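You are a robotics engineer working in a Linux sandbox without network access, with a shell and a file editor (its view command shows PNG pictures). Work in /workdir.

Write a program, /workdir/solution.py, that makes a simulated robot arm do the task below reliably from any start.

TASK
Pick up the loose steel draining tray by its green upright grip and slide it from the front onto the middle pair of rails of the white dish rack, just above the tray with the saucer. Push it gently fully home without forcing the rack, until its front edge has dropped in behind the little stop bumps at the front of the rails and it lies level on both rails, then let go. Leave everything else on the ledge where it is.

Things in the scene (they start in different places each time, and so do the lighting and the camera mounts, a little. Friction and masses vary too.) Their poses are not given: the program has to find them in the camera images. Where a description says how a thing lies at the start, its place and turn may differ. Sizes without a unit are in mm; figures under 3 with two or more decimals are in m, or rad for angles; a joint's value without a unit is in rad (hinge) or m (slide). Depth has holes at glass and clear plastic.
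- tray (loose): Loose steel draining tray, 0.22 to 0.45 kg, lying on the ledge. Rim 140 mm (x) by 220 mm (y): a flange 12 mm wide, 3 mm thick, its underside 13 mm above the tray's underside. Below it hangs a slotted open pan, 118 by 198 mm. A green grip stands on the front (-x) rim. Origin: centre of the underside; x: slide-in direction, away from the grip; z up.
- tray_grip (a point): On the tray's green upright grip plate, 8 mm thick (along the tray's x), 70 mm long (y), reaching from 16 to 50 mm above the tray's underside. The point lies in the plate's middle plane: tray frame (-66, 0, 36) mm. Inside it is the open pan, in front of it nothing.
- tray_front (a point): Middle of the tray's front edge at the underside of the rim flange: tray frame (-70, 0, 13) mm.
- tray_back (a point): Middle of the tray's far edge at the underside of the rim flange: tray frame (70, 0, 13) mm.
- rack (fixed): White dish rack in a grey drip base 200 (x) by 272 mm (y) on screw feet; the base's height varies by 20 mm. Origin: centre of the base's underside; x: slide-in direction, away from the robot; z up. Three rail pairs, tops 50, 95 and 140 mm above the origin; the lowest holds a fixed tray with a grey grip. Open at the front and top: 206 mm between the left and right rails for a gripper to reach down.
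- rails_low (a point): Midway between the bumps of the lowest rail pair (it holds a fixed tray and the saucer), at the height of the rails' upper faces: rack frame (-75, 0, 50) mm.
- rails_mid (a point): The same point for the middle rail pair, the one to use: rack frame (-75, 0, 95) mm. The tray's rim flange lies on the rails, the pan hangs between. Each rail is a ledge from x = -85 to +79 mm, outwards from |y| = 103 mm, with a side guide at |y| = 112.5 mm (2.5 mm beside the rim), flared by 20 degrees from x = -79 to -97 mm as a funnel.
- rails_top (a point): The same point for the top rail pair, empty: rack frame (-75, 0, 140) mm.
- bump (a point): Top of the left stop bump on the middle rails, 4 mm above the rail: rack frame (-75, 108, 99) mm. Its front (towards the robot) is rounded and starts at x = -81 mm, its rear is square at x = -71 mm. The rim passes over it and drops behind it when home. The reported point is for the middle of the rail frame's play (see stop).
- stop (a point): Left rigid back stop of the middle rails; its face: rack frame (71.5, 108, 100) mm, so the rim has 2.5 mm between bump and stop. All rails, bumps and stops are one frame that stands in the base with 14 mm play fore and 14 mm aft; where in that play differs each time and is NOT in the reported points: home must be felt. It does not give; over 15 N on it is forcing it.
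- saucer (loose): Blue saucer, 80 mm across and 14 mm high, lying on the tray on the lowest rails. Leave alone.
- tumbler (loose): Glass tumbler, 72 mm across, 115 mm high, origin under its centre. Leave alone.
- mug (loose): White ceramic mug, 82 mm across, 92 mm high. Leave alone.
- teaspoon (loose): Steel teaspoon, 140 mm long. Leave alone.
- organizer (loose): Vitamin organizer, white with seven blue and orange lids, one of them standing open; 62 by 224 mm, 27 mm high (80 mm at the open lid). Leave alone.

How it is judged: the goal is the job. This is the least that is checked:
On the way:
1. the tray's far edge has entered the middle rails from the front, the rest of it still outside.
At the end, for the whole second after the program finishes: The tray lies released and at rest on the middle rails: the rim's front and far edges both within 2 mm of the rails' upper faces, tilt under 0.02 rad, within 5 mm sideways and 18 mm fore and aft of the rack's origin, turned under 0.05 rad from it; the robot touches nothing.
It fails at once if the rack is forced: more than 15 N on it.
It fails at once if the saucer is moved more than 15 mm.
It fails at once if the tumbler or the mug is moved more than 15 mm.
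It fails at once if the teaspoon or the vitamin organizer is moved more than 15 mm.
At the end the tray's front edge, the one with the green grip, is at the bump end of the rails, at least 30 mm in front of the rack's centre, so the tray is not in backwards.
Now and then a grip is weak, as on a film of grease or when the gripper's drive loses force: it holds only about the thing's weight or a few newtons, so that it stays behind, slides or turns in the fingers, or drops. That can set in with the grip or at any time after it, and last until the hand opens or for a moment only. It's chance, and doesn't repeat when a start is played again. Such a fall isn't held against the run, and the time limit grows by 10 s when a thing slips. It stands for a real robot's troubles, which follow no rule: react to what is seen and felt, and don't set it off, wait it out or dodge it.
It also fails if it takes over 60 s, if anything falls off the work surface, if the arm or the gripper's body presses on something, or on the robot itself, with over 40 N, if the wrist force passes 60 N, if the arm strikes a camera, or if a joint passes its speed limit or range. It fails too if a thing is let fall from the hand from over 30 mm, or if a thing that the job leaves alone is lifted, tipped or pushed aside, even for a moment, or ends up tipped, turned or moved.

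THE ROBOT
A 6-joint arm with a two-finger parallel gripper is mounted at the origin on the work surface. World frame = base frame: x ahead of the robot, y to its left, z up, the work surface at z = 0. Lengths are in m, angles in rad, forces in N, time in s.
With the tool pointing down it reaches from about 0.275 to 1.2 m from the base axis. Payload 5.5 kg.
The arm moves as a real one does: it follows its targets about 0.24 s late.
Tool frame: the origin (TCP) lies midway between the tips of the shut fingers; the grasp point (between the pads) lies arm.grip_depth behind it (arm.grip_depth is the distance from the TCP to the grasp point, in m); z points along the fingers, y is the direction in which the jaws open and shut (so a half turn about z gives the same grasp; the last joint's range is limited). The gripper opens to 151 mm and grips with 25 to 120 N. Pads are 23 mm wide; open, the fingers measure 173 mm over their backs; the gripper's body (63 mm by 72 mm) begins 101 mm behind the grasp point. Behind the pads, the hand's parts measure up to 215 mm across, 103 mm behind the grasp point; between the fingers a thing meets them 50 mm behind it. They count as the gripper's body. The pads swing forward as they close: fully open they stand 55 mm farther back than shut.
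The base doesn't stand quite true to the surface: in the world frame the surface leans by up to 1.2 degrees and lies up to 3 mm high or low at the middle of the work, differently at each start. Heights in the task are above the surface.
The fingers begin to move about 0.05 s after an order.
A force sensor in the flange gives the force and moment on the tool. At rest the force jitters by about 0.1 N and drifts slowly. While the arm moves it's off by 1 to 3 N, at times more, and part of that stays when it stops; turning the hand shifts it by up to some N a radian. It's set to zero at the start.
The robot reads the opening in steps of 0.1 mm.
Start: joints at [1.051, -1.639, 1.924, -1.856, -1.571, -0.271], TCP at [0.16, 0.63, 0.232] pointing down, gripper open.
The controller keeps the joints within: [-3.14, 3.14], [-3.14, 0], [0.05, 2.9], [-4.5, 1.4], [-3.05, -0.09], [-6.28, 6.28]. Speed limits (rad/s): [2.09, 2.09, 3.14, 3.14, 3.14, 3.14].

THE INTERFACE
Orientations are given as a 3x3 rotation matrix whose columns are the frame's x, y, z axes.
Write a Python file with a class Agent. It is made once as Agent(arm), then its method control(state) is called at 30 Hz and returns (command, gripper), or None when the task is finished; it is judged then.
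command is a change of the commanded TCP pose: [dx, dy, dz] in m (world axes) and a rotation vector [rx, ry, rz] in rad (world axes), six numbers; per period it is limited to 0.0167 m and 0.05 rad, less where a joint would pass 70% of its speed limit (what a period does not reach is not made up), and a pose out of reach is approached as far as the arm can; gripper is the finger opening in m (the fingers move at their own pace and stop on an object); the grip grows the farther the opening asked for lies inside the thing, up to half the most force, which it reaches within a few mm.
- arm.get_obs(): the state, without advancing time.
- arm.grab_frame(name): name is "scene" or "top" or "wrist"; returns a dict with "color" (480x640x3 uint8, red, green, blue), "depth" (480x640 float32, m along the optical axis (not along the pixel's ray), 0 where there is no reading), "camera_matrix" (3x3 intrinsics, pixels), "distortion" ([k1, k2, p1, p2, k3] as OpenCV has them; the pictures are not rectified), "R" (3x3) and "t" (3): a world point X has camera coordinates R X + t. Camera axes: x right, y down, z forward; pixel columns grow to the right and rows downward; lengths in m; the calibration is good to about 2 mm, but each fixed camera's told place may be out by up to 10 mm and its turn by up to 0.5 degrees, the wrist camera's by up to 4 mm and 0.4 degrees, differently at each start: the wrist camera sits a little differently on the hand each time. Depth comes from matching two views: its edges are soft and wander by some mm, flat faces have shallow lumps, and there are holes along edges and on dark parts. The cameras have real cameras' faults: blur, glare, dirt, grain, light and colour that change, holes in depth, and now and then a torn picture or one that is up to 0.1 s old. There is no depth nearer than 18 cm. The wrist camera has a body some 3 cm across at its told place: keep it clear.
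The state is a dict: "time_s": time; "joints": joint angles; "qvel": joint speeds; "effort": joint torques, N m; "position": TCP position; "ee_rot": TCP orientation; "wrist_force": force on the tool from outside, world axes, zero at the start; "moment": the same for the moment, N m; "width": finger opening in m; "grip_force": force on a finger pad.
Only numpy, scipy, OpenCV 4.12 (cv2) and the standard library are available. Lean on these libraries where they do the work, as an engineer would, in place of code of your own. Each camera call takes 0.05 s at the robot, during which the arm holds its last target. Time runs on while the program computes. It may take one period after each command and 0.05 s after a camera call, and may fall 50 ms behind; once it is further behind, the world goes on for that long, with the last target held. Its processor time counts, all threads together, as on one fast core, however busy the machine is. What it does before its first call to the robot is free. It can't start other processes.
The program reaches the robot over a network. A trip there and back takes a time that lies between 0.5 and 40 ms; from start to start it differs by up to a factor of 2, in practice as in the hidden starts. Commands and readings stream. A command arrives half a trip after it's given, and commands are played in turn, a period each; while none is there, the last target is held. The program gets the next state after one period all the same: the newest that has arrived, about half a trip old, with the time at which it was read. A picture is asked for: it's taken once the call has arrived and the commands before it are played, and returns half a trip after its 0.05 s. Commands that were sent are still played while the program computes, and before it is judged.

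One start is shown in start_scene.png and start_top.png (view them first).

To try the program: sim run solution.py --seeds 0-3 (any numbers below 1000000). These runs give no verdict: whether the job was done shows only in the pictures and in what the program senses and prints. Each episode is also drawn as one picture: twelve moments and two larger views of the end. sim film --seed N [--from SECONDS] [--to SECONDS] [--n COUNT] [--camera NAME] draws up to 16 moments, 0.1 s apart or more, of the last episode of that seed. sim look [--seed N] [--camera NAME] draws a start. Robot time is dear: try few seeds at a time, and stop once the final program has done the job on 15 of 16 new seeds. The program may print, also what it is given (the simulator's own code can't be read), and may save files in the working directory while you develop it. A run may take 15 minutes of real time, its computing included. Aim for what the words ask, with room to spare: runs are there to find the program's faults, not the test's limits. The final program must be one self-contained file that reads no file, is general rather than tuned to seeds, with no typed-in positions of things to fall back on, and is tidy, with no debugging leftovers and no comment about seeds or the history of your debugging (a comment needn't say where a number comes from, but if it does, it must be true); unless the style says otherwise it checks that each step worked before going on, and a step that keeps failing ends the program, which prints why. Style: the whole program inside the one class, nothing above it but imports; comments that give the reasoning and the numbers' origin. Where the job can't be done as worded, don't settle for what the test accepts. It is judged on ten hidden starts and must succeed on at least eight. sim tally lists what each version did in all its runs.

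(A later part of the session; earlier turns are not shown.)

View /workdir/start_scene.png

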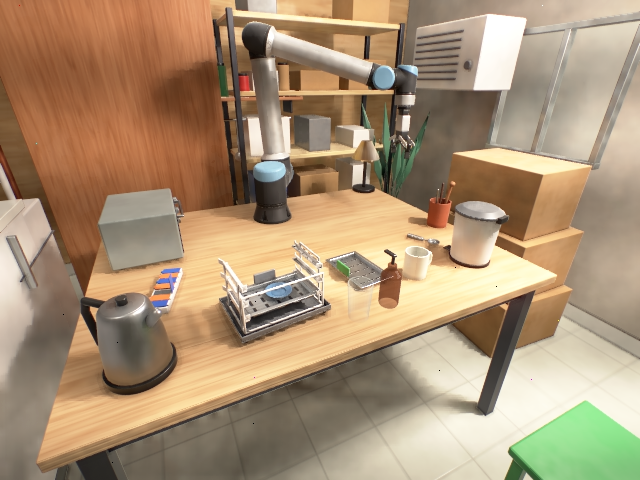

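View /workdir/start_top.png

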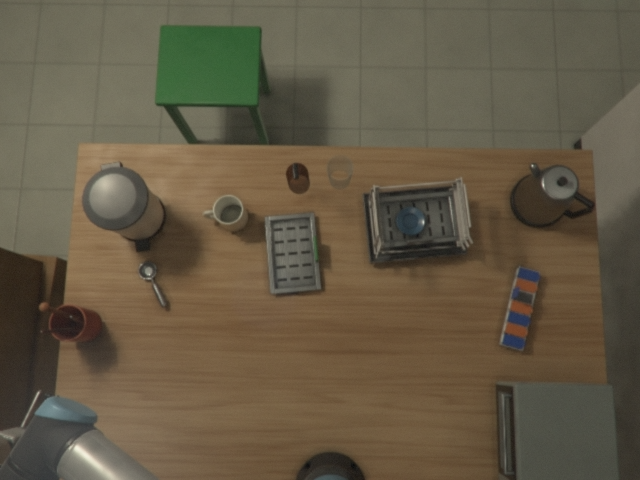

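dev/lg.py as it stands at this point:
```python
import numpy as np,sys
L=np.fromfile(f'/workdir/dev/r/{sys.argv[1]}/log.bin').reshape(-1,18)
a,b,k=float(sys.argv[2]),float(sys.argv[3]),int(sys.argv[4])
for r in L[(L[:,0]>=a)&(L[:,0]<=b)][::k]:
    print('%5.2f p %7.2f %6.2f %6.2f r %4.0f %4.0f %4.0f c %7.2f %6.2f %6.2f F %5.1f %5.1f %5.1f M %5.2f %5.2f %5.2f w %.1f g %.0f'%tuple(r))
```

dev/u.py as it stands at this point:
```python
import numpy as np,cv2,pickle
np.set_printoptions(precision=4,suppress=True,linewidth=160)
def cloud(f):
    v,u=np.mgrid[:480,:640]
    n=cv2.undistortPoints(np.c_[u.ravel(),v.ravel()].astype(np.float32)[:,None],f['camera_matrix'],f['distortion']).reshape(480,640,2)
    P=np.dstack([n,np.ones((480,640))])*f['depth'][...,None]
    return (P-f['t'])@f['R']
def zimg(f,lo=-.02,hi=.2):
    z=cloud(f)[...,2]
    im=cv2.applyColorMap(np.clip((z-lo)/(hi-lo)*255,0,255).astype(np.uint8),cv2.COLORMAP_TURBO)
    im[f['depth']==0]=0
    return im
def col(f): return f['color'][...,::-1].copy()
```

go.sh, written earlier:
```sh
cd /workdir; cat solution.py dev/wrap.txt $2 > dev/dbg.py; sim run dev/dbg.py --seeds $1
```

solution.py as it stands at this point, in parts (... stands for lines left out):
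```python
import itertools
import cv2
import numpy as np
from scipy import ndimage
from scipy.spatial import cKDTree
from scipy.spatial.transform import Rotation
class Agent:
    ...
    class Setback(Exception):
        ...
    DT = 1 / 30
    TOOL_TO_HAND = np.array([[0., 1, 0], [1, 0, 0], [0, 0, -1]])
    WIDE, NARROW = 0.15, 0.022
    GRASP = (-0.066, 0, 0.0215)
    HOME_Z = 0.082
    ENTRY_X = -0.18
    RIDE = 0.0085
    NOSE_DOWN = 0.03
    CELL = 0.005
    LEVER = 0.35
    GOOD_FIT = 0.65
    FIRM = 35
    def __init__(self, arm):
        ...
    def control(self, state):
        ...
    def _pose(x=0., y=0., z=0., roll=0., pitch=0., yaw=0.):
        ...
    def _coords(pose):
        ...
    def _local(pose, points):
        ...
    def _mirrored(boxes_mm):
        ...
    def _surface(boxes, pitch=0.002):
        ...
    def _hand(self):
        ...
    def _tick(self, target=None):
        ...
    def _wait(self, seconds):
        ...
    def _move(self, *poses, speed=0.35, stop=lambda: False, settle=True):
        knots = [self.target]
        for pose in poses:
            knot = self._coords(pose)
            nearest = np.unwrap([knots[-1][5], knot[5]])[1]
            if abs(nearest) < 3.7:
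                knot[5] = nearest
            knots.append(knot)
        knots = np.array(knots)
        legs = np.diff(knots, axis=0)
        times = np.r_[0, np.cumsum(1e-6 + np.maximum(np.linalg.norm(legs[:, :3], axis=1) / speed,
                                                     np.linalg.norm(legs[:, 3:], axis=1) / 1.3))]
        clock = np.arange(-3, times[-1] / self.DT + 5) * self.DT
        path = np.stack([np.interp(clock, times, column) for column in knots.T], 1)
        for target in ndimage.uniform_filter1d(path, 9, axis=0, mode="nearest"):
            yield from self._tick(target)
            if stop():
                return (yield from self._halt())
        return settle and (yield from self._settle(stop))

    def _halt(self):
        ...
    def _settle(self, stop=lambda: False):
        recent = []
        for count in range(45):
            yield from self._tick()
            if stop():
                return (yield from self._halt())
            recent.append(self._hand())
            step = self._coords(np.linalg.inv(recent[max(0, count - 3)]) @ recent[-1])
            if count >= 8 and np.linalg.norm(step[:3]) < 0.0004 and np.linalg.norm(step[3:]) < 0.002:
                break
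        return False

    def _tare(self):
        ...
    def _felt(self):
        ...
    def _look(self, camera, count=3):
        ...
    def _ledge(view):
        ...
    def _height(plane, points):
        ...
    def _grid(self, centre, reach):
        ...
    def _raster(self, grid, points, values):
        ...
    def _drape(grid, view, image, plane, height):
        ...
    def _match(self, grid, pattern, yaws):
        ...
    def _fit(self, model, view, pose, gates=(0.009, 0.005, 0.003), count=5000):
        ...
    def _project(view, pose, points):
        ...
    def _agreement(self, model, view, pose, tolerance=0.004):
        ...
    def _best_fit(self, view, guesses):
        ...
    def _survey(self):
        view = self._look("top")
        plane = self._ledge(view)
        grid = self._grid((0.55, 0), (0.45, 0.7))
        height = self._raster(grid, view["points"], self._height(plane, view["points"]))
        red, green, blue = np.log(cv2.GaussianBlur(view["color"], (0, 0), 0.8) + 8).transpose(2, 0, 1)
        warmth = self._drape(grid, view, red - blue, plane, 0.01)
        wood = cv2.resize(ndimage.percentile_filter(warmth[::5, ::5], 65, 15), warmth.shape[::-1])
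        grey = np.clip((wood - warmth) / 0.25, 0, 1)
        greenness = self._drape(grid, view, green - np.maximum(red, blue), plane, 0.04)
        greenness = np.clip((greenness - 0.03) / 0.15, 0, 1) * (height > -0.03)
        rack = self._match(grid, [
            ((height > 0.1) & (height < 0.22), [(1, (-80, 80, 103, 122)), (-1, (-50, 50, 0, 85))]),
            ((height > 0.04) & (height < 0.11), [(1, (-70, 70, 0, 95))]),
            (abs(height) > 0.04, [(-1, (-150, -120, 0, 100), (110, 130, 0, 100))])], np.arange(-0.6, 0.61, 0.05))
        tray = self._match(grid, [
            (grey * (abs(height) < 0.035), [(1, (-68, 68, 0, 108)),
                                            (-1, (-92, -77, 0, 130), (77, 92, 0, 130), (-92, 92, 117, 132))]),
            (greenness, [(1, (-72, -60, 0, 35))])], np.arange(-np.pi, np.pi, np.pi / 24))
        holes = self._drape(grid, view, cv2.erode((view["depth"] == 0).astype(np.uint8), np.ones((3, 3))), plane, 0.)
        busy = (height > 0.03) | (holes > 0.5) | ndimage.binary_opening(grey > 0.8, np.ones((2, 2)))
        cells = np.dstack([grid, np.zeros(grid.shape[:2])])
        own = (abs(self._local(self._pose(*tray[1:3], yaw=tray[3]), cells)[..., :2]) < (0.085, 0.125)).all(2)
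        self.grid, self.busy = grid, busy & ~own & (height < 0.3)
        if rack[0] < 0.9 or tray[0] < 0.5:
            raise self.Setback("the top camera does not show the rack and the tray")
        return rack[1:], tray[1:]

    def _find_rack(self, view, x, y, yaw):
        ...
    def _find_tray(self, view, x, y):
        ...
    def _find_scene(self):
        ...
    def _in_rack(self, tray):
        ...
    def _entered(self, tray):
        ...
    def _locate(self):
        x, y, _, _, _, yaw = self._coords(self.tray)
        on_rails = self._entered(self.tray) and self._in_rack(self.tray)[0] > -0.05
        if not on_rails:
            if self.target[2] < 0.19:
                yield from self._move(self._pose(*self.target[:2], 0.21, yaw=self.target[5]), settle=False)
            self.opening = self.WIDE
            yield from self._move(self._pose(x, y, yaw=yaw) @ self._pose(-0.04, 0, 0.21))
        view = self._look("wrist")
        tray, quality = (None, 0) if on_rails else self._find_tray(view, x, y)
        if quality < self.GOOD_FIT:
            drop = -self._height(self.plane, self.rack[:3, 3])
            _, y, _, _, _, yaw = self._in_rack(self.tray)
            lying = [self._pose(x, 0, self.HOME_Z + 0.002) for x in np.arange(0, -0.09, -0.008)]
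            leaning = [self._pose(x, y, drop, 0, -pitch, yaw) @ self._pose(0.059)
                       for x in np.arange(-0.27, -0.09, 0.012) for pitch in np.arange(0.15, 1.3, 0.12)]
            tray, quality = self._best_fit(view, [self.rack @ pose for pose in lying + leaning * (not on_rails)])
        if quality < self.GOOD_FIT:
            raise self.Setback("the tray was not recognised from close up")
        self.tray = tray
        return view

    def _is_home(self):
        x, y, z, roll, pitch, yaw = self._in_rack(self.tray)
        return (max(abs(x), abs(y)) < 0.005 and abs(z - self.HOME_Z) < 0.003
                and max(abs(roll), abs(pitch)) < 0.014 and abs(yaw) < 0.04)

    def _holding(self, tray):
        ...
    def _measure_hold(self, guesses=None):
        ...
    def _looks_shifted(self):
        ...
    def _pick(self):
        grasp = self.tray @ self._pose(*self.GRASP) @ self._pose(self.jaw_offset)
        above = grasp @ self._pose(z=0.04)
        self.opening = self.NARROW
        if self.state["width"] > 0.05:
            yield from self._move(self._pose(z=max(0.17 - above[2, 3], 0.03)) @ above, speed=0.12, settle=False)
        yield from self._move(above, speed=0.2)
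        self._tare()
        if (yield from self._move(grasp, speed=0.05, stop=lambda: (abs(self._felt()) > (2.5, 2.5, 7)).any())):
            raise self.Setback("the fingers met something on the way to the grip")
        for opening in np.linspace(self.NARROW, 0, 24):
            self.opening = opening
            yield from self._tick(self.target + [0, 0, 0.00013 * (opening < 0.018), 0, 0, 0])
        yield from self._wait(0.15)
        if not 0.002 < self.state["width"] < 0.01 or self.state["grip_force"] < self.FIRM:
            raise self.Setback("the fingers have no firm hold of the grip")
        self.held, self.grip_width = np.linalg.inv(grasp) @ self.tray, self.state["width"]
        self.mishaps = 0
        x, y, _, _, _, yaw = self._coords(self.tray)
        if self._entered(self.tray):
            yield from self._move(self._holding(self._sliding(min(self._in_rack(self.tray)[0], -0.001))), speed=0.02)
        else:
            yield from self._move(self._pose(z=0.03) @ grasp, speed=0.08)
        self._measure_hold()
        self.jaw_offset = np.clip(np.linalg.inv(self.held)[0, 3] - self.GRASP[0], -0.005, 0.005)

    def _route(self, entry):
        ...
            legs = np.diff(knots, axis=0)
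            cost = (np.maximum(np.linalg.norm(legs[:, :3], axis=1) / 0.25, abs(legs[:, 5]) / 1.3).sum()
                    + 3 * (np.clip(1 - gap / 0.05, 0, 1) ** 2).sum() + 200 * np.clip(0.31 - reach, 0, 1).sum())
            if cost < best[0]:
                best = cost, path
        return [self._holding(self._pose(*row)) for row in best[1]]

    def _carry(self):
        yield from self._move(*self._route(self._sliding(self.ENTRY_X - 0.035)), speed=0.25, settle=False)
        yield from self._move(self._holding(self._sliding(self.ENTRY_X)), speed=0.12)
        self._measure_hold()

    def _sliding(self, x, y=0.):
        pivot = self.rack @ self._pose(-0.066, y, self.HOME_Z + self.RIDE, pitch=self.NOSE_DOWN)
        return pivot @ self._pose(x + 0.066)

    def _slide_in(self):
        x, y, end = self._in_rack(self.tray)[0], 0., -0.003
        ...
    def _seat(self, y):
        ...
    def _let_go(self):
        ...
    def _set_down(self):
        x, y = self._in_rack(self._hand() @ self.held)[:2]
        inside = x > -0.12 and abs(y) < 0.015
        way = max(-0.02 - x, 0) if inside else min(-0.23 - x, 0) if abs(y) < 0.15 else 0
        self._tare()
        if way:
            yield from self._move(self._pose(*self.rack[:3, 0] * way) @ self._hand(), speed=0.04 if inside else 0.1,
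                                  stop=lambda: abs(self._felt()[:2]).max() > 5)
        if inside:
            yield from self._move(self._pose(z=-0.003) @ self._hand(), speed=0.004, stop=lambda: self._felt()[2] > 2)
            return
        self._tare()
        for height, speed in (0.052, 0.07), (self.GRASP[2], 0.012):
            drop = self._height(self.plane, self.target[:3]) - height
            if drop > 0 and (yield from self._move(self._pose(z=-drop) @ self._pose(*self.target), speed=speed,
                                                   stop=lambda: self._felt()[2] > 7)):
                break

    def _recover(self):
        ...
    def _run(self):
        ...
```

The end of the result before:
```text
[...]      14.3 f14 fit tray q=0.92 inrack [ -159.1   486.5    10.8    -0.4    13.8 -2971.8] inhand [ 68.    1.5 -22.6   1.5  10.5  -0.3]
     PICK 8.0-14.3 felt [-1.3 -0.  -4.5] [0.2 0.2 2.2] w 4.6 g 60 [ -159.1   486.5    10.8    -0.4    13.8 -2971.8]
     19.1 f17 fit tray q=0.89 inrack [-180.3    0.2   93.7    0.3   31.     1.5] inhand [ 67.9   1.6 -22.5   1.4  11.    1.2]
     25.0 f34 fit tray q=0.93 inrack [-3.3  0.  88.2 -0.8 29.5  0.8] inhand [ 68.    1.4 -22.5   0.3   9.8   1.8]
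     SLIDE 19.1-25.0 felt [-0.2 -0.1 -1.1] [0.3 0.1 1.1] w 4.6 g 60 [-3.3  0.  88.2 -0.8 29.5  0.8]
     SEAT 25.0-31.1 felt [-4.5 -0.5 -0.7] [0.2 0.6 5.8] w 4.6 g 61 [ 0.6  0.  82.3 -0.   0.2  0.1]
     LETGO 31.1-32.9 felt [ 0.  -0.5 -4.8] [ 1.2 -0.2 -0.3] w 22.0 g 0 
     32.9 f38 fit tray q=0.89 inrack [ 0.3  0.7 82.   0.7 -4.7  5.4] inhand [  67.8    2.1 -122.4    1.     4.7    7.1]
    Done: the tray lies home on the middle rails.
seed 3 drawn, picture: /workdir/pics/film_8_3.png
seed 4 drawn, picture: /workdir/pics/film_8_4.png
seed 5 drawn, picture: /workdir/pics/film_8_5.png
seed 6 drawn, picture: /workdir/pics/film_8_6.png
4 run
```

```bash
cd /workdir/dev; python3 lg.py 07437 13.5 15.2 1; cat > g.py <<'E'
from u import *
import glob
T=[]
for i in range(1,61):
    im=cv2.imread(f'looks/{i}.png' if i>12 else f'../pics/look_{i}.png')[195:385,150:340]
    b,g,r=np.log(cv2.GaussianBlur(im.astype(np.float32),(0,0),.8)+8).transpose(2,0,1)
    G=g-.6*r-.4*b;G-=np.median(G)
    T.append(np.clip(G/.25*255,0,255).astype(np.uint8))
cv2.imwrite('m.png',np.vstack([np.hstack(T[i*10:i*10+10]) for i in range(6)]))
E
python3 g.py; sim film --seed 6 --from 10.5 --to 15.5 --n 6 --camera wrist
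```

View /workdir/dev/m.png

```text
13.50 p -251.55 446.01  -9.89 r    2   -3 -1993 c -251.58 446.03  -8.85 F   0.4   2.8  -0.4 M -0.23  0.07 -0.04 w 9.7 g 0
13.53 p -251.63 445.98  -9.81 r    2   -3 -1993 c -251.58 446.03  -8.72 F   0.5   3.9  -0.2 M  0.10 -0.02 -0.04 w 8.8 g 0
13.57 p -251.59 445.98  -9.69 r    2   -3 -1993 c -251.58 446.03  -8.59 F   1.1   4.0  -1.6 M  0.17 -0.05 -0.07 w 7.8 g 3
13.60 p -251.58 446.03  -9.53 r    2   -3 -1993 c -251.58 446.03  -8.46 F   1.6   4.9  -1.1 M  0.40 -0.26 -0.06 w 7.2 g 17
13.63 p -251.58 446.04  -9.43 r    2   -3 -1993 c -251.59 446.02  -8.33 F   1.7   4.6  -1.2 M  0.29 -0.26 -0.05 w 6.7 g 31
13.67 p -251.59 446.03  -9.33 r    2   -3 -1993 c -251.59 446.02  -8.20 F   1.6   4.6  -1.1 M  0.26 -0.23 -0.05 w 6.2 g 44
13.70 p -251.60 446.02  -9.20 r    2   -3 -1993 c -251.59 446.02  -8.07 F   1.3   4.8  -1.7 M  0.27 -0.23 -0.06 w 5.5 g 56
13.73 p -251.64 446.01  -9.13 r    2   -3 -1993 c -251.59 446.02  -7.94 F   1.4   4.6  -2.2 M  0.27 -0.19 -0.04 w 5.4 g 60
13.77 p -251.70 445.99  -9.05 r    2   -3 -1993 c -251.59 446.02  -7.94 F   1.0   4.3  -2.7 M  0.26 -0.18 -0.03 w 5.4 g 60
13.80 p -251.74 445.95  -8.97 r    2   -3 -1993 c -251.59 446.02  -7.94 F   1.4   4.4  -2.5 M  0.22 -0.17 -0.04 w 5.4 g 60
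13.83 p -251.74 445.96  -8.84 r    2   -3 -1993 c -251.59 446.02  -7.94 F   1.4   4.4  -2.6 M  0.20 -0.16 -0.03 w 5.4 g 60
13.87 p -251.79 445.96  -8.74 r    1   -3 -1993 c -251.59 446.02  -7.94 F   1.6   4.1  -3.2 M  0.21 -0.16 -0.04 w 5.4 g 60
13.90 p -278.84 385.66 -29.91 r    1   -3 -1993 c -278.64 385.75 -28.95 F   1.3   4.4  -2.9 M  0.24 -0.16 -0.04 w 5.4 g 60
13.93 p -278.87 385.65 -29.84 r    1   -3 -1993 c -278.65 385.75 -28.35 F   1.3   4.5  -2.9 M  0.25 -0.16 -0.04 w 5.4 g 60
13.97 p -278.86 385.66 -29.74 r    1   -3 -1993 c -278.66 385.74 -27.46 F   1.6   4.4  -3.1 M  0.27 -0.17 -0.04 w 5.4 g 60
14.00 p -278.88 385.64 -29.69 r    1   -3 -1993 c -278.68 385.74 -26.28 F   1.5   4.5  -3.1 M  0.28 -0.18 -0.04 w 5.4 g 60
14.03 p -278.92 385.66 -29.63 r    1   -3 -1993 c -278.70 385.73 -24.80 F   1.4   4.1  -3.1 M  0.29 -0.19 -0.05 w 5.4 g 60
14.07 p -278.92 385.64 -29.45 r    1   -3 -1993 c -278.73 385.73 -23.02 F   1.7   4.1  -3.6 M  0.32 -0.18 -0.04 w 5.4 g 60
14.10 p -279.01 385.63 -29.24 r    1   -4 -1993 c -278.75 385.72 -20.95 F   1.2   4.3  -3.9 M  0.35 -0.15 -0.04 w 5.4 g 60
14.13 p -278.97 385.65 -28.82 r    1   -3 -1993 c -278.79 385.72 -18.58 F   0.8   4.3   1.0 M  0.24  0.06 -0.05 w 5.4 g 57
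14.17 p -278.91 385.65 -28.22 r    1   -3 -1993 c -278.83 385.71 -15.91 F   1.8   4.3  -2.6 M  0.24 -0.13 -0.04 w 5.4 g 55
14.20 p -278.92 385.64 -27.48 r    1   -3 -1993 c -278.86 385.70 -13.24 F   1.3   3.9  -2.3 M  0.30 -0.16 -0.05 w 6.1 g 40
14.23 p -278.96 385.66 -26.52 r    1   -3 -1993 c -278.96 385.66 -26.52 F   1.2   4.8  -2.3 M  0.32 -0.15 -0.06 w 6.5 g 31
14.27 p -278.79 385.72 -25.19 r    2   -3 -1993 c -278.96 385.66 -26.52 F   1.5   3.9  -4.3 M  0.05 -0.18 -0.04 w 4.6 g 63
14.30 p -278.94 385.65 -23.87 r    1   -3 -1993 c -278.96 385.66 -26.52 F   0.6   4.1  -4.9 M  0.38 -0.10 -0.04 w 4.6 g 63
14.33 p -278.95 385.68 -22.67 r    1   -3 -1993 c -278.96 385.66 -26.52 F   0.5   3.7  -2.1 M  0.27 -0.05 -0.04 w 4.6 g 63
14.37 p -278.73 385.78 -22.22 r    2   -3 -1993 c -278.96 385.66 -26.52 F   1.6   4.1  -2.0 M  0.36 -0.24 -0.04 w 4.6 g 63
14.40 p -278.74 385.78 -22.43 r    2   -3 -1993 c -278.96 385.66 -26.52 F   1.5   4.1  -3.5 M  0.35 -0.19 -0.05 w 4.6 g 63
14.43 p -278.86 385.76 -22.96 r    2   -3 -1993 c -278.96 385.66 -26.52 F   1.4   4.0  -3.4 M  0.34 -0.17 -0.04 w 4.6 g 63
14.47 p -278.98 385.70 -23.57 r    1   -3 -1993 c -278.96 385.66 -26.52 F   1.2   3.9  -3.5 M  0.33 -0.16 -0.04 w 4.6 g 63
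14.50 p -279.08 385.63 -24.14 r    1   -4 -1993 c -278.96 385.66 -26.52 F   1.0   4.2  -3.3 M  0.34 -0.15 -0.05 w 4.6 g 63
14.53 p -279.16 385.62 -24.65 r    1   -4 -1993 c -278.96 385.66 -26.52 F   1.3   4.2  -3.0 M  0.35 -0.15 -0.05 w 4.6 g 63
14.57 p -279.22 385.60 -25.09 r    1   -4 -1993 c -278.96 385.66 -26.52 F   1.3   4.0  -2.8 M  0.32 -0.15 -0.05 w 4.6 g 63
14.60 p -279.17 385.58 -25.41 r    1   -4 -1993 c -278.96 385.66 -26.52 F   1.4   3.9  -2.4 M  0.29 -0.17 -0.04 w 4.6 g 63
14.63 p -279.18 385.56 -25.69 r    1   -4 -1993 c -278.96 385.66 -26.52 F   1.4   4.6  -1.6 M  0.31 -0.15 -0.05 w 4.6 g 63
14.67 p -279.15 385.62 -25.87 r    1   -4 -1993 c -278.96 385.66 -26.52 F   1.5   4.8  -2.0 M  0.30 -0.13 -0.05 w 4.6 g 63
14.70 p -279.11 385.61 -26.02 r    1   -4 -1993 c -278.96 385.66 -26.52 F   1.2   4.4  -1.8 M  0.31 -0.13 -0.05 w 4.6 g 63
14.73 p -279.10 385.63 -26.14 r    1   -4 -1993 c -278.96 385.66 -26.52 F   0.3   4.0   2.4 M  0.03  0.27 -0.08 w 4.6 g 64
14.77 p -278.37 384.63 -31.22 r    1    1 -1993 c -278.86 383.65 -31.41 F   0.1   3.3   3.3 M -0.06  0.42 -0.07 w 4.6 g 64
15.20 p -278.35 384.62 -31.24 r    1    1 -1993 c -279.41 381.93 -31.13 F  -0.5   2.5   6.6 M -0.23  0.65 -0.07 w 4.6 g 65
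picture: /workdir/dev/pics/part_0_6.png
```

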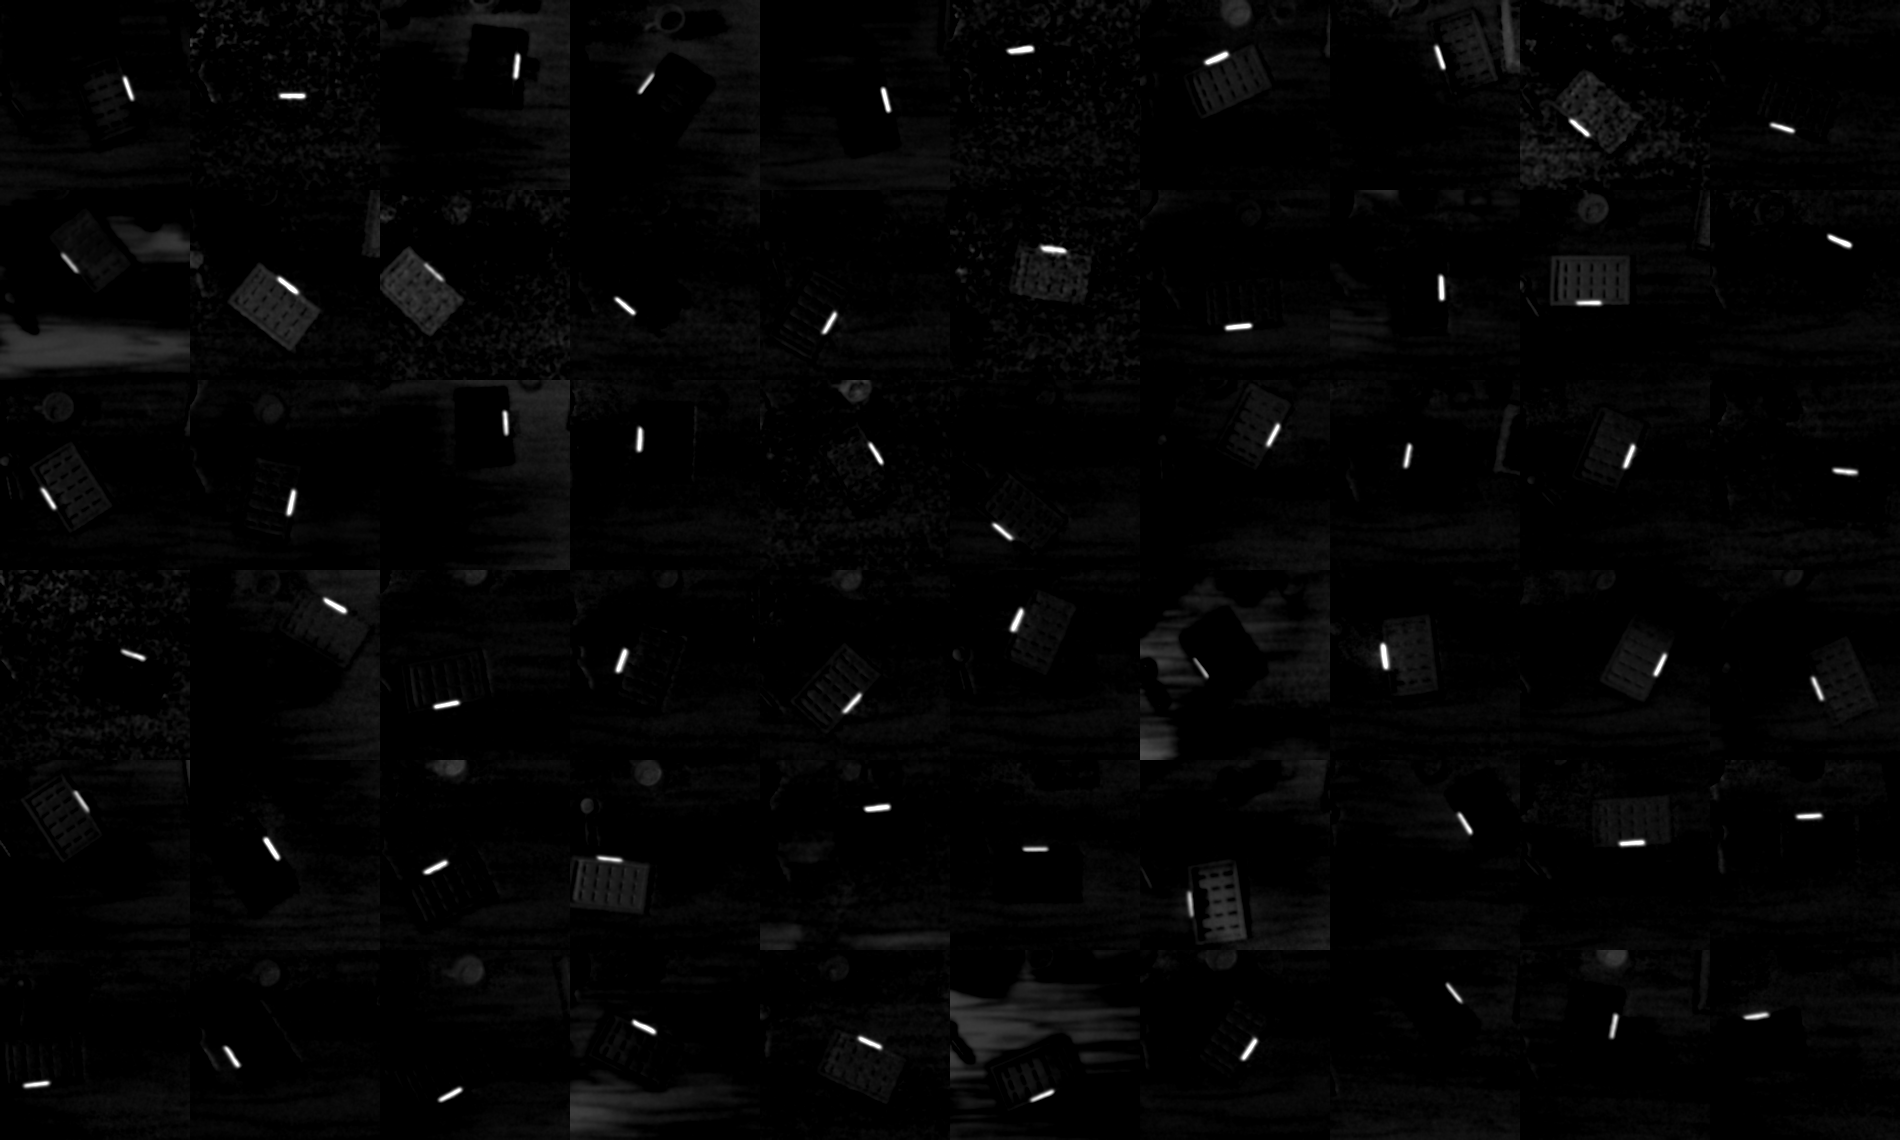

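```bash
cd /workdir; python3 - <<'E'
s=open('solution.py').read()
def R(a,b):
    global s
    assert a in s,a
    s=s.replace(a,b)
R('''        greenness = self._drape(grid, view, green - np.maximum(red, blue), plane, 0.04)
        greenness = np.clip((greenness - 0.03) / 0.15, 0, 1) * (height > -0.03)
''','''        greenness = ndimage.white_tophat(green - 0.6 * red - 0.4 * blue, 11)
        greenness = np.clip(self._drape(grid, view, greenness, plane, 0.04) / 0.25, 0, 1) * (abs(height) < 0.06)
''')
R('''        else:
            yield from self._move(self._pose(z=0.03) @ grasp, speed=0.08)
        self._measure_hold()
        self.jaw_offset = np.clip(np.linalg.inv(self.held)[0, 3] - self.GRASP[0], -0.005, 0.005)
''','''            self._measure_hold()
''')
R('''        x, y, _, _, _, yaw = self._coords(self.tray)
        if self._entered''','''        if self._entered''')
R('''    def _carry(self):
''','''    def _carry(self):
        rise = max(0.028 - self._height(self.plane, self.tray[:3, 3]), 0.01)
        yield from self._move(self._pose(z=rise) @ self._hand(), speed=0.08)
        self._measure_hold()
        self.jaw_offset = np.clip(np.linalg.inv(self.held)[0, 3] - self.GRASP[0], -0.005, 0.005)
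''')
R('''            yield from self._halt()
            yield from self._settle()
''','''            if self._entered(self.tray):
                yield from self._halt()
            yield from self._settle()
''')
R('''            yield from self._move(self._pose(z=-0.003) @ self._hand(), speed=0.004, stop=lambda: self._felt()[2] > 2)
''','''            drop = np.clip(self._in_rack(self._hand() @ self.held)[2] - self.HOME_Z - 0.004, 0, 0.003)
            yield from self._move(self._pose(z=-drop) @ self._hand(), speed=0.003, stop=lambda: self._felt()[2] > 2)
''')
R("max(abs(roll), abs(pitch)) < 0.014","abs(roll) < 0.01 and abs(pitch) < 0.014")
open('solution.py','w').write(s)
E
cat > dev/inj.py <<'E'
import sys
print(f'''
    n_inj=0
    def inject(s,r):
        if s.n_inj==0 and s.held is not None:
            x,y=s._in_rack(s._hand()@s.held)[:2]
            if {sys.argv[1]}: s.n_inj=1; print('INJECT',s.state['time_s'])
        if 0<s.n_inj<={sys.argv[3]}:
            s.n_inj+=1; return r[0],{sys.argv[2]}
        return r
''')
E
python3 dev/inj.py "abs(y)<.01 and x>-.14" 0.02 15 > dev/i.txt; bash dev/go.sh 7 dev/i.txt
python3 dev/inj.py "abs(y)<.01 and x>-.095" 0.02 15 > dev/i.txt; bash dev/go.sh 9 dev/i.txt
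python3 dev/inj.py "abs(y)<.01 and x>-.05" 0.02 15 > dev/i.txt; bash dev/go.sh 10 dev/i.txt
```

```text
seed 7: stopped at 60.00 s: out of time (60.0 s, 1.48 s of it while the program computed)
  peaks (forces smoothed over 0.04 s; joint_speed as a share of its limit): {'wrist_N': 3.86, 'joint_speed': 0.59}
  printed:
    TAG /workdir/dev/r/75890
     match 1.901 0.700 -0.120 -0.100
     match 1.731 0.545 0.285 -2.749
     match 1.786 0.690 -0.115 -0.100
     4.2 f8 fit rack q=0.79 inrack [ 691.1 -113.9   28.2   15.2   -8.1 -105.3] inhand [  60.8   30.  -201.8   15.2   -8.1   -5.2]
     match 1.213 0.546 0.291 -2.705
     7.7 f11 fit tray q=0.90 inrack [ -186.2   385.7   -24.2    -8.5     1.7 -2562.1] inhand [  30.8    5.3 -201.7  -16.8   16.8   80. ]
     PICK 7.7-12.6 felt [-0.1 -0.1 -2.4] [1.3 0.3 0.9] w 6.5 g 26 
    Setback at 12.6 s: the fingers have no firm hold of the grip.
     LETGO 12.6-14.3 felt [-0.4 -0.  -0.7] [0.1 0.  2.7] w 22.0 g 0 
     match 1.191 0.547 0.290 -2.618
     15.7 f14 fit tray q=0.90 inrack [ -185.6   385.4   -24.2    -7.9     1.  -2557.7] inhand [  39.9    0.5 -201.7  -16.1   16.     4.4]
     PICK 15.7-20.6 felt [-0.2 -0.1 -1.9] [1.  0.2 1.9] w 4.2 g 61 [ -185.7   385.4   -22.3    -8.      0.7 -2557.7]
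     21.9 f17 fit tray q=0.91 inrack [ -183.8   385.2     3.     -7.5     7.7 -2556.3] inhand [ 64.8   1.6 -24.4   0.7   7.3   1.5]
     25.9 f20 fit tray q=0.90 inrack [-180.2    0.    93.7    0.    31.1    2.1] inhand [ 64.9   1.5 -24.4   0.4   7.9   3.6]
    INJECT 28.0167
     SLIDE 25.9-28.1 felt [-0.5 -0.1 -1. ] [0.1 0.1 0.1] w 7.0 g 20 [-137.2    0.1   92.4    0.2   30.5    0. ]
    Setback at 28.1 s: the grip gave way.
     SETDOWN 28.6-35.5 felt [-0.2 -0.1 -1.1] [0.3 0.  0.8] w 0.0 g 0 [-231.    -1.8  -28.1    0.1   30.5    0. ]
     LETGO 35.5-37.4 felt [-0.1 -0.1 -2.6] [0.1 0.1 0.7] w 22.0 g 0 
     match 0.580 0.646 -0.081 -0.000
     38.8 f28 fit tray q=0.19 inrack [-56.6  44.7 -29.8  31.3  -3.1 112.9] inhand [ 214.8   46.4 -211.4   45.5  -12.9  112.4]
     38.8 f28 fit tray q=0.89 inrack [-138.5    3.2    3.8   -1.2 -526.     5.8] inhand [ 132.6    4.5 -179.    16.4 -534.2   -3.5]
     PICK 38.8-44.1 felt [-6.6 -0.2 -0.9] [0.  0.  2.4] w 4.2 g 61 [-138.7    3.3    5.5   -0.9 -525.6    5.6]
     45.1 f31 fit tray q=0.92 inrack [-137.4    3.8   12.3   -4.7 -518.1    8. ] inhand [ 64.8   0.2 -24.7  -2.8   7.1   2.3]
     47.9 f34 fit tray q=0.89 inrack [-180.1   -0.2   93.7    0.4   30.2   -0.1] inhand [ 64.9  -0.  -24.6  -2.5   6.8   2.3]
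     53.9 f51 fit tray q=0.94 inrack [-3.4  0.4 88.3 -0.8 29.8 -0.8] inhand [ 64.8   0.3 -24.6  -3.5   6.2   1.5]
     SLIDE 47.9-53.9 felt [-0.3 -0.1 -0.5] [0.2 0.1 1.3] w 4.2 g 61 [-3.4  0.4 88.3 -0.8 29.8 -0.8]
     SEAT 53.9-60.0 felt [-4.2 -0.3 -1.3] [0.1 0.  1. ] w 4.2 g 61 [-0.2  0.1 81.1  0.1  0.4  0. ]
seed 7 drawn, picture: /workdir/pics/film_9_7.png
1 run
seed 9: ran (31.72 s, 1.8 s of it while the program computed)
  peaks (forces smoothed over 0.04 s; joint_speed as a share of its limit): {'wrist_N': 4.48, 'joint_speed': 0.4}
  printed:
    TAG /workdir/dev/r/54284
     match 1.828 0.675 -0.190 0.100
     match 1.607 0.495 0.305 -0.785
     match 1.798 0.665 -0.185 0.130
     4.2 f8 fit rack q=0.80 inrack [ 664.4 -185.6   23.5    1.8   11.6  113.6] inhand [  60.    30.1 -206.5    1.7   11.5   13.8]
     match 1.246 0.484 0.299 -0.698
     7.3 f11 fit tray q=0.89 inrack [-123.5  502.6  -25.7   -1.6   -2.6 -835. ] inhand [  46.6   -6.8 -209.9   -9.     6.5   63.6]
     PICK 7.3-12.3 felt [-0.4 -0.1 -2.5] [1.5 0.7 1.9] w 4.3 g 61 [-123.8  502.6  -23.9   -1.9   -2.3 -835. ]
     13.7 f14 fit tray q=0.91 inrack [-124.1  500.9    5.2   -1.7   12.3 -836.8] inhand [ 67.5  -0.8 -24.5   0.8  14.1  -1.7]
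     17.9 f17 fit tray q=0.91 inrack [-180.4    0.4   93.5    0.9   31.     1.2] inhand [ 67.3  -0.7 -24.5   1.1  14.6  -0.5]
    INJECT 21.3583
     SLIDE 17.9-21.5 felt [-0.9 -0.  -2. ] [0.2 0.1 0.6] w 7.1 g 18 [-88.1   0.3  90.8   0.6  30.6   0.1]
    Setback at 21.5 s: the grip gave way.
     SETDOWN 22.0-26.0 felt [-0.1 -0.  -0.7] [0.1 0.  1.1] w 0.0 g 0 [-20.2   0.4  87.9   0.8  30.7   0.1]
     LETGO 26.0-27.8 felt [-0.  -0.1 -2. ] [0.1 0.1 1. ] w 22.0 g 0 
     27.8 f29 fit tray q=0.11 inrack [ -9.8  24.9  90.2 385.8  -2.1  34.4] inhand [  77.6   23.7 -121.8  385.6  -18.1   33.8]
    Setback at 27.8 s: the tray was not recognised from close up.
     27.8 f32 fit tray q=0.12 inrack [ -9.1  24.6  88.9 403.8   7.1  33.9] inhand [  78.3   23.5 -123.   403.5   -8.9   33.4]
    Setback at 27.8 s: the tray was not recognised from close up.
     27.8 f35 fit tray q=0.12 inrack [-10.1  25.1  90.  386.8  -8.5  37.1] inhand [  77.3   24.  -122.   386.5  -24.5   36.6]
    Setback at 27.8 s: the tray was not recognised from close up.
     27.8 f38 fit tray q=0.11 inrack [-10.   25.6  89.  400.2  -3.1  38.4] inhand [  77.4   24.5 -122.9  399.8  -19.    37.9]
    Setback at 27.8 s: the tray was not recognised from close up.
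     27.8 f41 fit tray q=0.12 inrack [ -9.8  24.8  89.4 394.2  -2.9  38. ] inhand [  77.6   23.7 -122.5  393.9  -18.9   37.5]
    Setback at 27.8 s: the tray was not recognised from close up.
     27.8 f44 fit tray q=0.06 inrack [-10.2  23.6  89.4 459.2  89.5  58.7] inhand [  77.2   22.5 -122.5  458.5   73.5   58.1]
    Setback at 27.8 s: the tray was not recognised from close up.
     27.8 f47 fit tray q=0.13 inrack [ -9.4  25.8  87.5 420.8   1.7  41.4] inhand [  78.    24.7 -124.5  420.4  -14.3   40.9]
    Setback at 27.8 s: the tray was not recognised from close up.
    Giving up.
seed 9 drawn, picture: /workdir/pics/film_10_9.png
1 run
seed 10: ran (35.23 s, 1.08 s of it while the program computed)
  peaks (forces smoothed over 0.04 s; joint_speed as a share of its limit): {'wrist_N': 3.97, 'joint_speed': 0.38}
  printed:
    TAG /workdir/dev/r/49644
     match 1.781 0.730 -0.215 -0.150
     match 1.617 0.455 0.280 -0.262
     match 1.773 0.715 -0.215 -0.150
     4.4 f8 fit rack q=0.81 inrack [ 714.7 -212.1   23.3    9.1   19.  -139.4] inhand [  54.6   25.3 -206.8    9.    19.    10.7]
     match 1.204 0.450 0.273 -0.262
     7.5 f11 fit tray q=0.85 inrack [-329.6  441.2  -29.8   -1.     2.2 -139.8] inhand [  52.1   -8.9 -206.3    5.3   22.3  -17.4]
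     PICK 7.5-12.4 felt [ 0.  -0.1 -2.7] [0.8 0.3 1.2] w 4.8 g 60 [-329.7  441.1  -27.9   -1.1    2.4 -139.9]
     13.8 f14 fit tray q=0.92 inrack [-333.2  442.1    0.9   -0.    15.1 -138.4] inhand [ 63.3   0.4 -24.3   1.3  12.3   1.5]
     17.4 f17 fit tray q=0.92 inrack [-180.3    0.    93.7    0.7   30.4    0.2] inhand [ 63.2   0.3 -24.3   1.6  12.2   1.7]
    INJECT 21.8667
     SLIDE 17.4-22.0 felt [-0.8 -0.1 -1.1] [0.2 0.1 1. ] w 7.5 g 13 [-45.2   0.1  89.6   0.3  30.6  -0. ]
    Setback at 22.0 s: the grip gave way.
     22.8 f31 fit tray q=0.91 inrack [-44.7   0.1  85.7   0.3  22.    1.4] inhand [ 63.5   0.3 -28.3   1.5   3.9   3.1]
     25.2 f38 fit tray q=0.94 inrack [-3.9  0.  87.3 -0.1 43.8 -1.7] inhand [ 63.    0.2 -29.2   1.2  17.1   1.4]
     SLIDE 22.8-25.2 felt [ 0.5  0.  -3.3] [2.1 0.2 0.3] w 4.1 g 61 [-3.9  0.  87.3 -0.1 43.8 -1.7]
     SEAT 25.2-31.8 felt [-4.1 -0.3 -0.9] [0.1 0.3 4.3] w 4.1 g 62 [ 0.4  0.  81.1  0.2  0.2 -0.1]
     LETGO 31.8-33.6 felt [-0.  -0.3 -3.8] [ 0.7  0.  -0.1] w 22.0 g 0 
     33.6 f42 fit tray q=0.93 inrack [-0.3  0.5 81.6 -0.3 -3.2  0.7] inhand [  62.3    0.7 -128.4    0.6   13.7    2.2]
    Done: the tray lies home on the middle rails.
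seed 10 drawn, picture: /workdir/pics/film_11_10.png
1 run
```

```bash
cd /workdir; sim film --seed 9 --from 21.3 --to 28 --n 8 --camera wrist;  sim film --seed 7 --from 40 --to 46 --n 8 --camera scene; python3 dev/lg.py 75890 42.9 44.2 2; python3 dev/lg.py 75890 12.2 12.7 2
```

View /workdir/pics/film_10_9.png

```text
picture: /workdir/pics/part_0_9.png
picture: /workdir/pics/part_1_7.png
42.90 p -206.72   2.79  -8.18 r   -1 -526    6 c -205.49   2.83 -10.22 F  -1.4  -0.3   0.0 M -0.05  1.65  0.00 w 22.0 g 0
42.97 p -206.28   2.80  -9.00 r   -1 -526    6 c -205.49   2.83 -10.22 F  -0.9  -0.5   0.1 M -0.05  1.63  0.02 w 22.0 g 0
43.03 p -205.99   2.84  -9.51 r   -1 -526    6 c -205.49   2.83 -10.22 F  -1.5   0.1   0.4 M -0.04  1.64  0.02 w 22.0 g 0
43.10 p -205.80   2.83  -9.80 r   -1 -526    6 c -205.49   2.83 -10.22 F  -1.3   0.0   0.8 M -0.03  1.65  0.03 w 22.0 g 0
43.17 p -205.65   2.81  -9.93 r   -1 -526    6 c -205.49   2.83 -10.22 F  -1.5  -0.1   0.7 M -0.03  1.65  0.02 w 22.0 g 0
43.23 p -205.59   2.83 -10.06 r   -1 -526    6 c -205.49   2.83 -10.22 F  -1.7   0.4   0.6 M -0.03  1.66  0.03 w 22.0 g 0
43.30 p -205.56   2.82 -10.13 r   -1 -526    6 c -205.49   2.83 -10.22 F  -1.4   0.3   0.6 M -0.02  1.66  0.01 w 21.2 g 0
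43.37 p -205.54   2.82 -10.17 r   -1 -526    6 c -205.49   2.83  -9.96 F  -1.8   0.2   1.1 M -0.04  1.66  0.02 w 19.3 g 0
43.43 p -205.55   2.81 -10.22 r   -1 -526    6 c -205.49   2.83  -9.70 F  -1.4  -0.2   0.4 M -0.04  1.65  0.02 w 17.4 g 0
43.50 p -205.51   2.83 -10.16 r   -1 -526    6 c -205.49   2.84  -9.44 F  -2.0  -0.1   0.5 M -0.04  1.67  0.02 w 15.5 g 0
43.57 p -205.53   2.83 -10.07 r   -1 -526    6 c -205.48   2.84  -9.18 F  -1.7   0.2   0.2 M -0.03  1.67  0.02 w 13.6 g 0
43.63 p -205.51   2.83  -9.90 r   -1 -526    6 c -205.48   2.85  -8.92 F  -1.8   0.3   0.0 M -0.04  1.66  0.03 w 11.6 g 0
43.70 p -205.61   2.86  -9.82 r   -1 -526    6 c -205.48   2.85  -8.66 F  -1.8   0.7  -2.0 M -0.03  2.22  0.01 w 9.7 g 1
43.77 p -205.69   2.92  -9.69 r   -1 -526    6 c -205.48   2.85  -8.40 F  -2.5   1.1  -1.2 M -0.02  2.30 -0.03 w 7.8 g 3
43.83 p -205.67   2.94  -9.45 r   -1 -526    6 c -205.47   2.86  -8.14 F  -2.3   0.3  -1.1 M -0.02  2.16  0.04 w 6.5 g 25
43.90 p -205.67   2.94  -9.20 r   -1 -526    6 c -205.47   2.86  -7.88 F  -2.0   0.2  -1.5 M -0.04  2.18  0.02 w 5.2 g 46
43.97 p -205.67   2.94  -8.96 r   -1 -526    6 c -205.47   2.86  -7.75 F  -1.9   0.1  -1.8 M -0.05  2.17  0.02 w 4.2 g 61
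44.03 p -205.68   2.96  -8.72 r   -1 -526    6 c -205.47   2.86  -7.75 F  -2.1   0.5  -1.3 M -0.04  2.17  0.01 w 4.2 g 61
44.10 p -138.67   3.32   5.53 r   -1 -526    6 c -138.48   3.24   6.58 F  -1.9   0.4  -1.0 M -0.03  2.17  0.02 w 4.2 g 61
44.17 p -138.67   3.33   5.72 r   -1 -526    6 c -138.50   3.27   8.06 F  -1.9   0.3  -1.3 M -0.03  2.18  0.01 w 4.2 g 61
12.22 p -130.95 421.62  -1.84 r   -9    2 -2562 c -130.90 421.67  -0.76 F  -1.7  -3.8  -1.0 M -0.27  0.42 -0.09 w 7.8 g 2
12.28 p -130.96 421.63  -1.62 r   -9    2 -2562 c -130.90 421.67  -0.50 F  -0.3  -3.0  -1.0 M -0.13  0.05 -0.06 w 6.5 g 25
12.35 p -130.95 421.66  -1.39 r   -9    2 -2562 c -130.90 421.67  -0.24 F  -0.8  -3.3  -0.9 M -0.14  0.04 -0.05 w 5.2 g 46
12.42 p -130.98 421.60  -1.16 r   -9    2 -2562 c -130.90 421.68  -0.11 F  -1.1  -3.0  -1.1 M -0.14  0.02 -0.05 w 4.2 g 61
12.48 p -131.04 421.62  -0.96 r   -9    1 -2562 c -130.90 421.68  -0.11 F  -1.6  -2.9  -1.7 M -0.13  0.08 -0.06 w 4.2 g 61
12.55 p -131.05 421.61  -0.74 r   -9    1 -2562 c -130.90 421.68  -0.11 F  -1.7  -2.8  -1.9 M -0.11  0.03 -0.05 w 6.5 g 26
12.62 p -131.06 421.61  -0.57 r   -9    1 -2562 c -130.90 421.68  -0.11 F  -1.5  -2.7  -2.0 M -0.10  0.01 -0.05 w 6.5 g 26
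12.68 p -131.03 421.62  -0.45 r   -9    1 -2562 c -130.90 421.68  -0.11 F  -1.1  -2.0  -2.1 M -0.04 -0.06 -0.03 w 7.7 g 6
```

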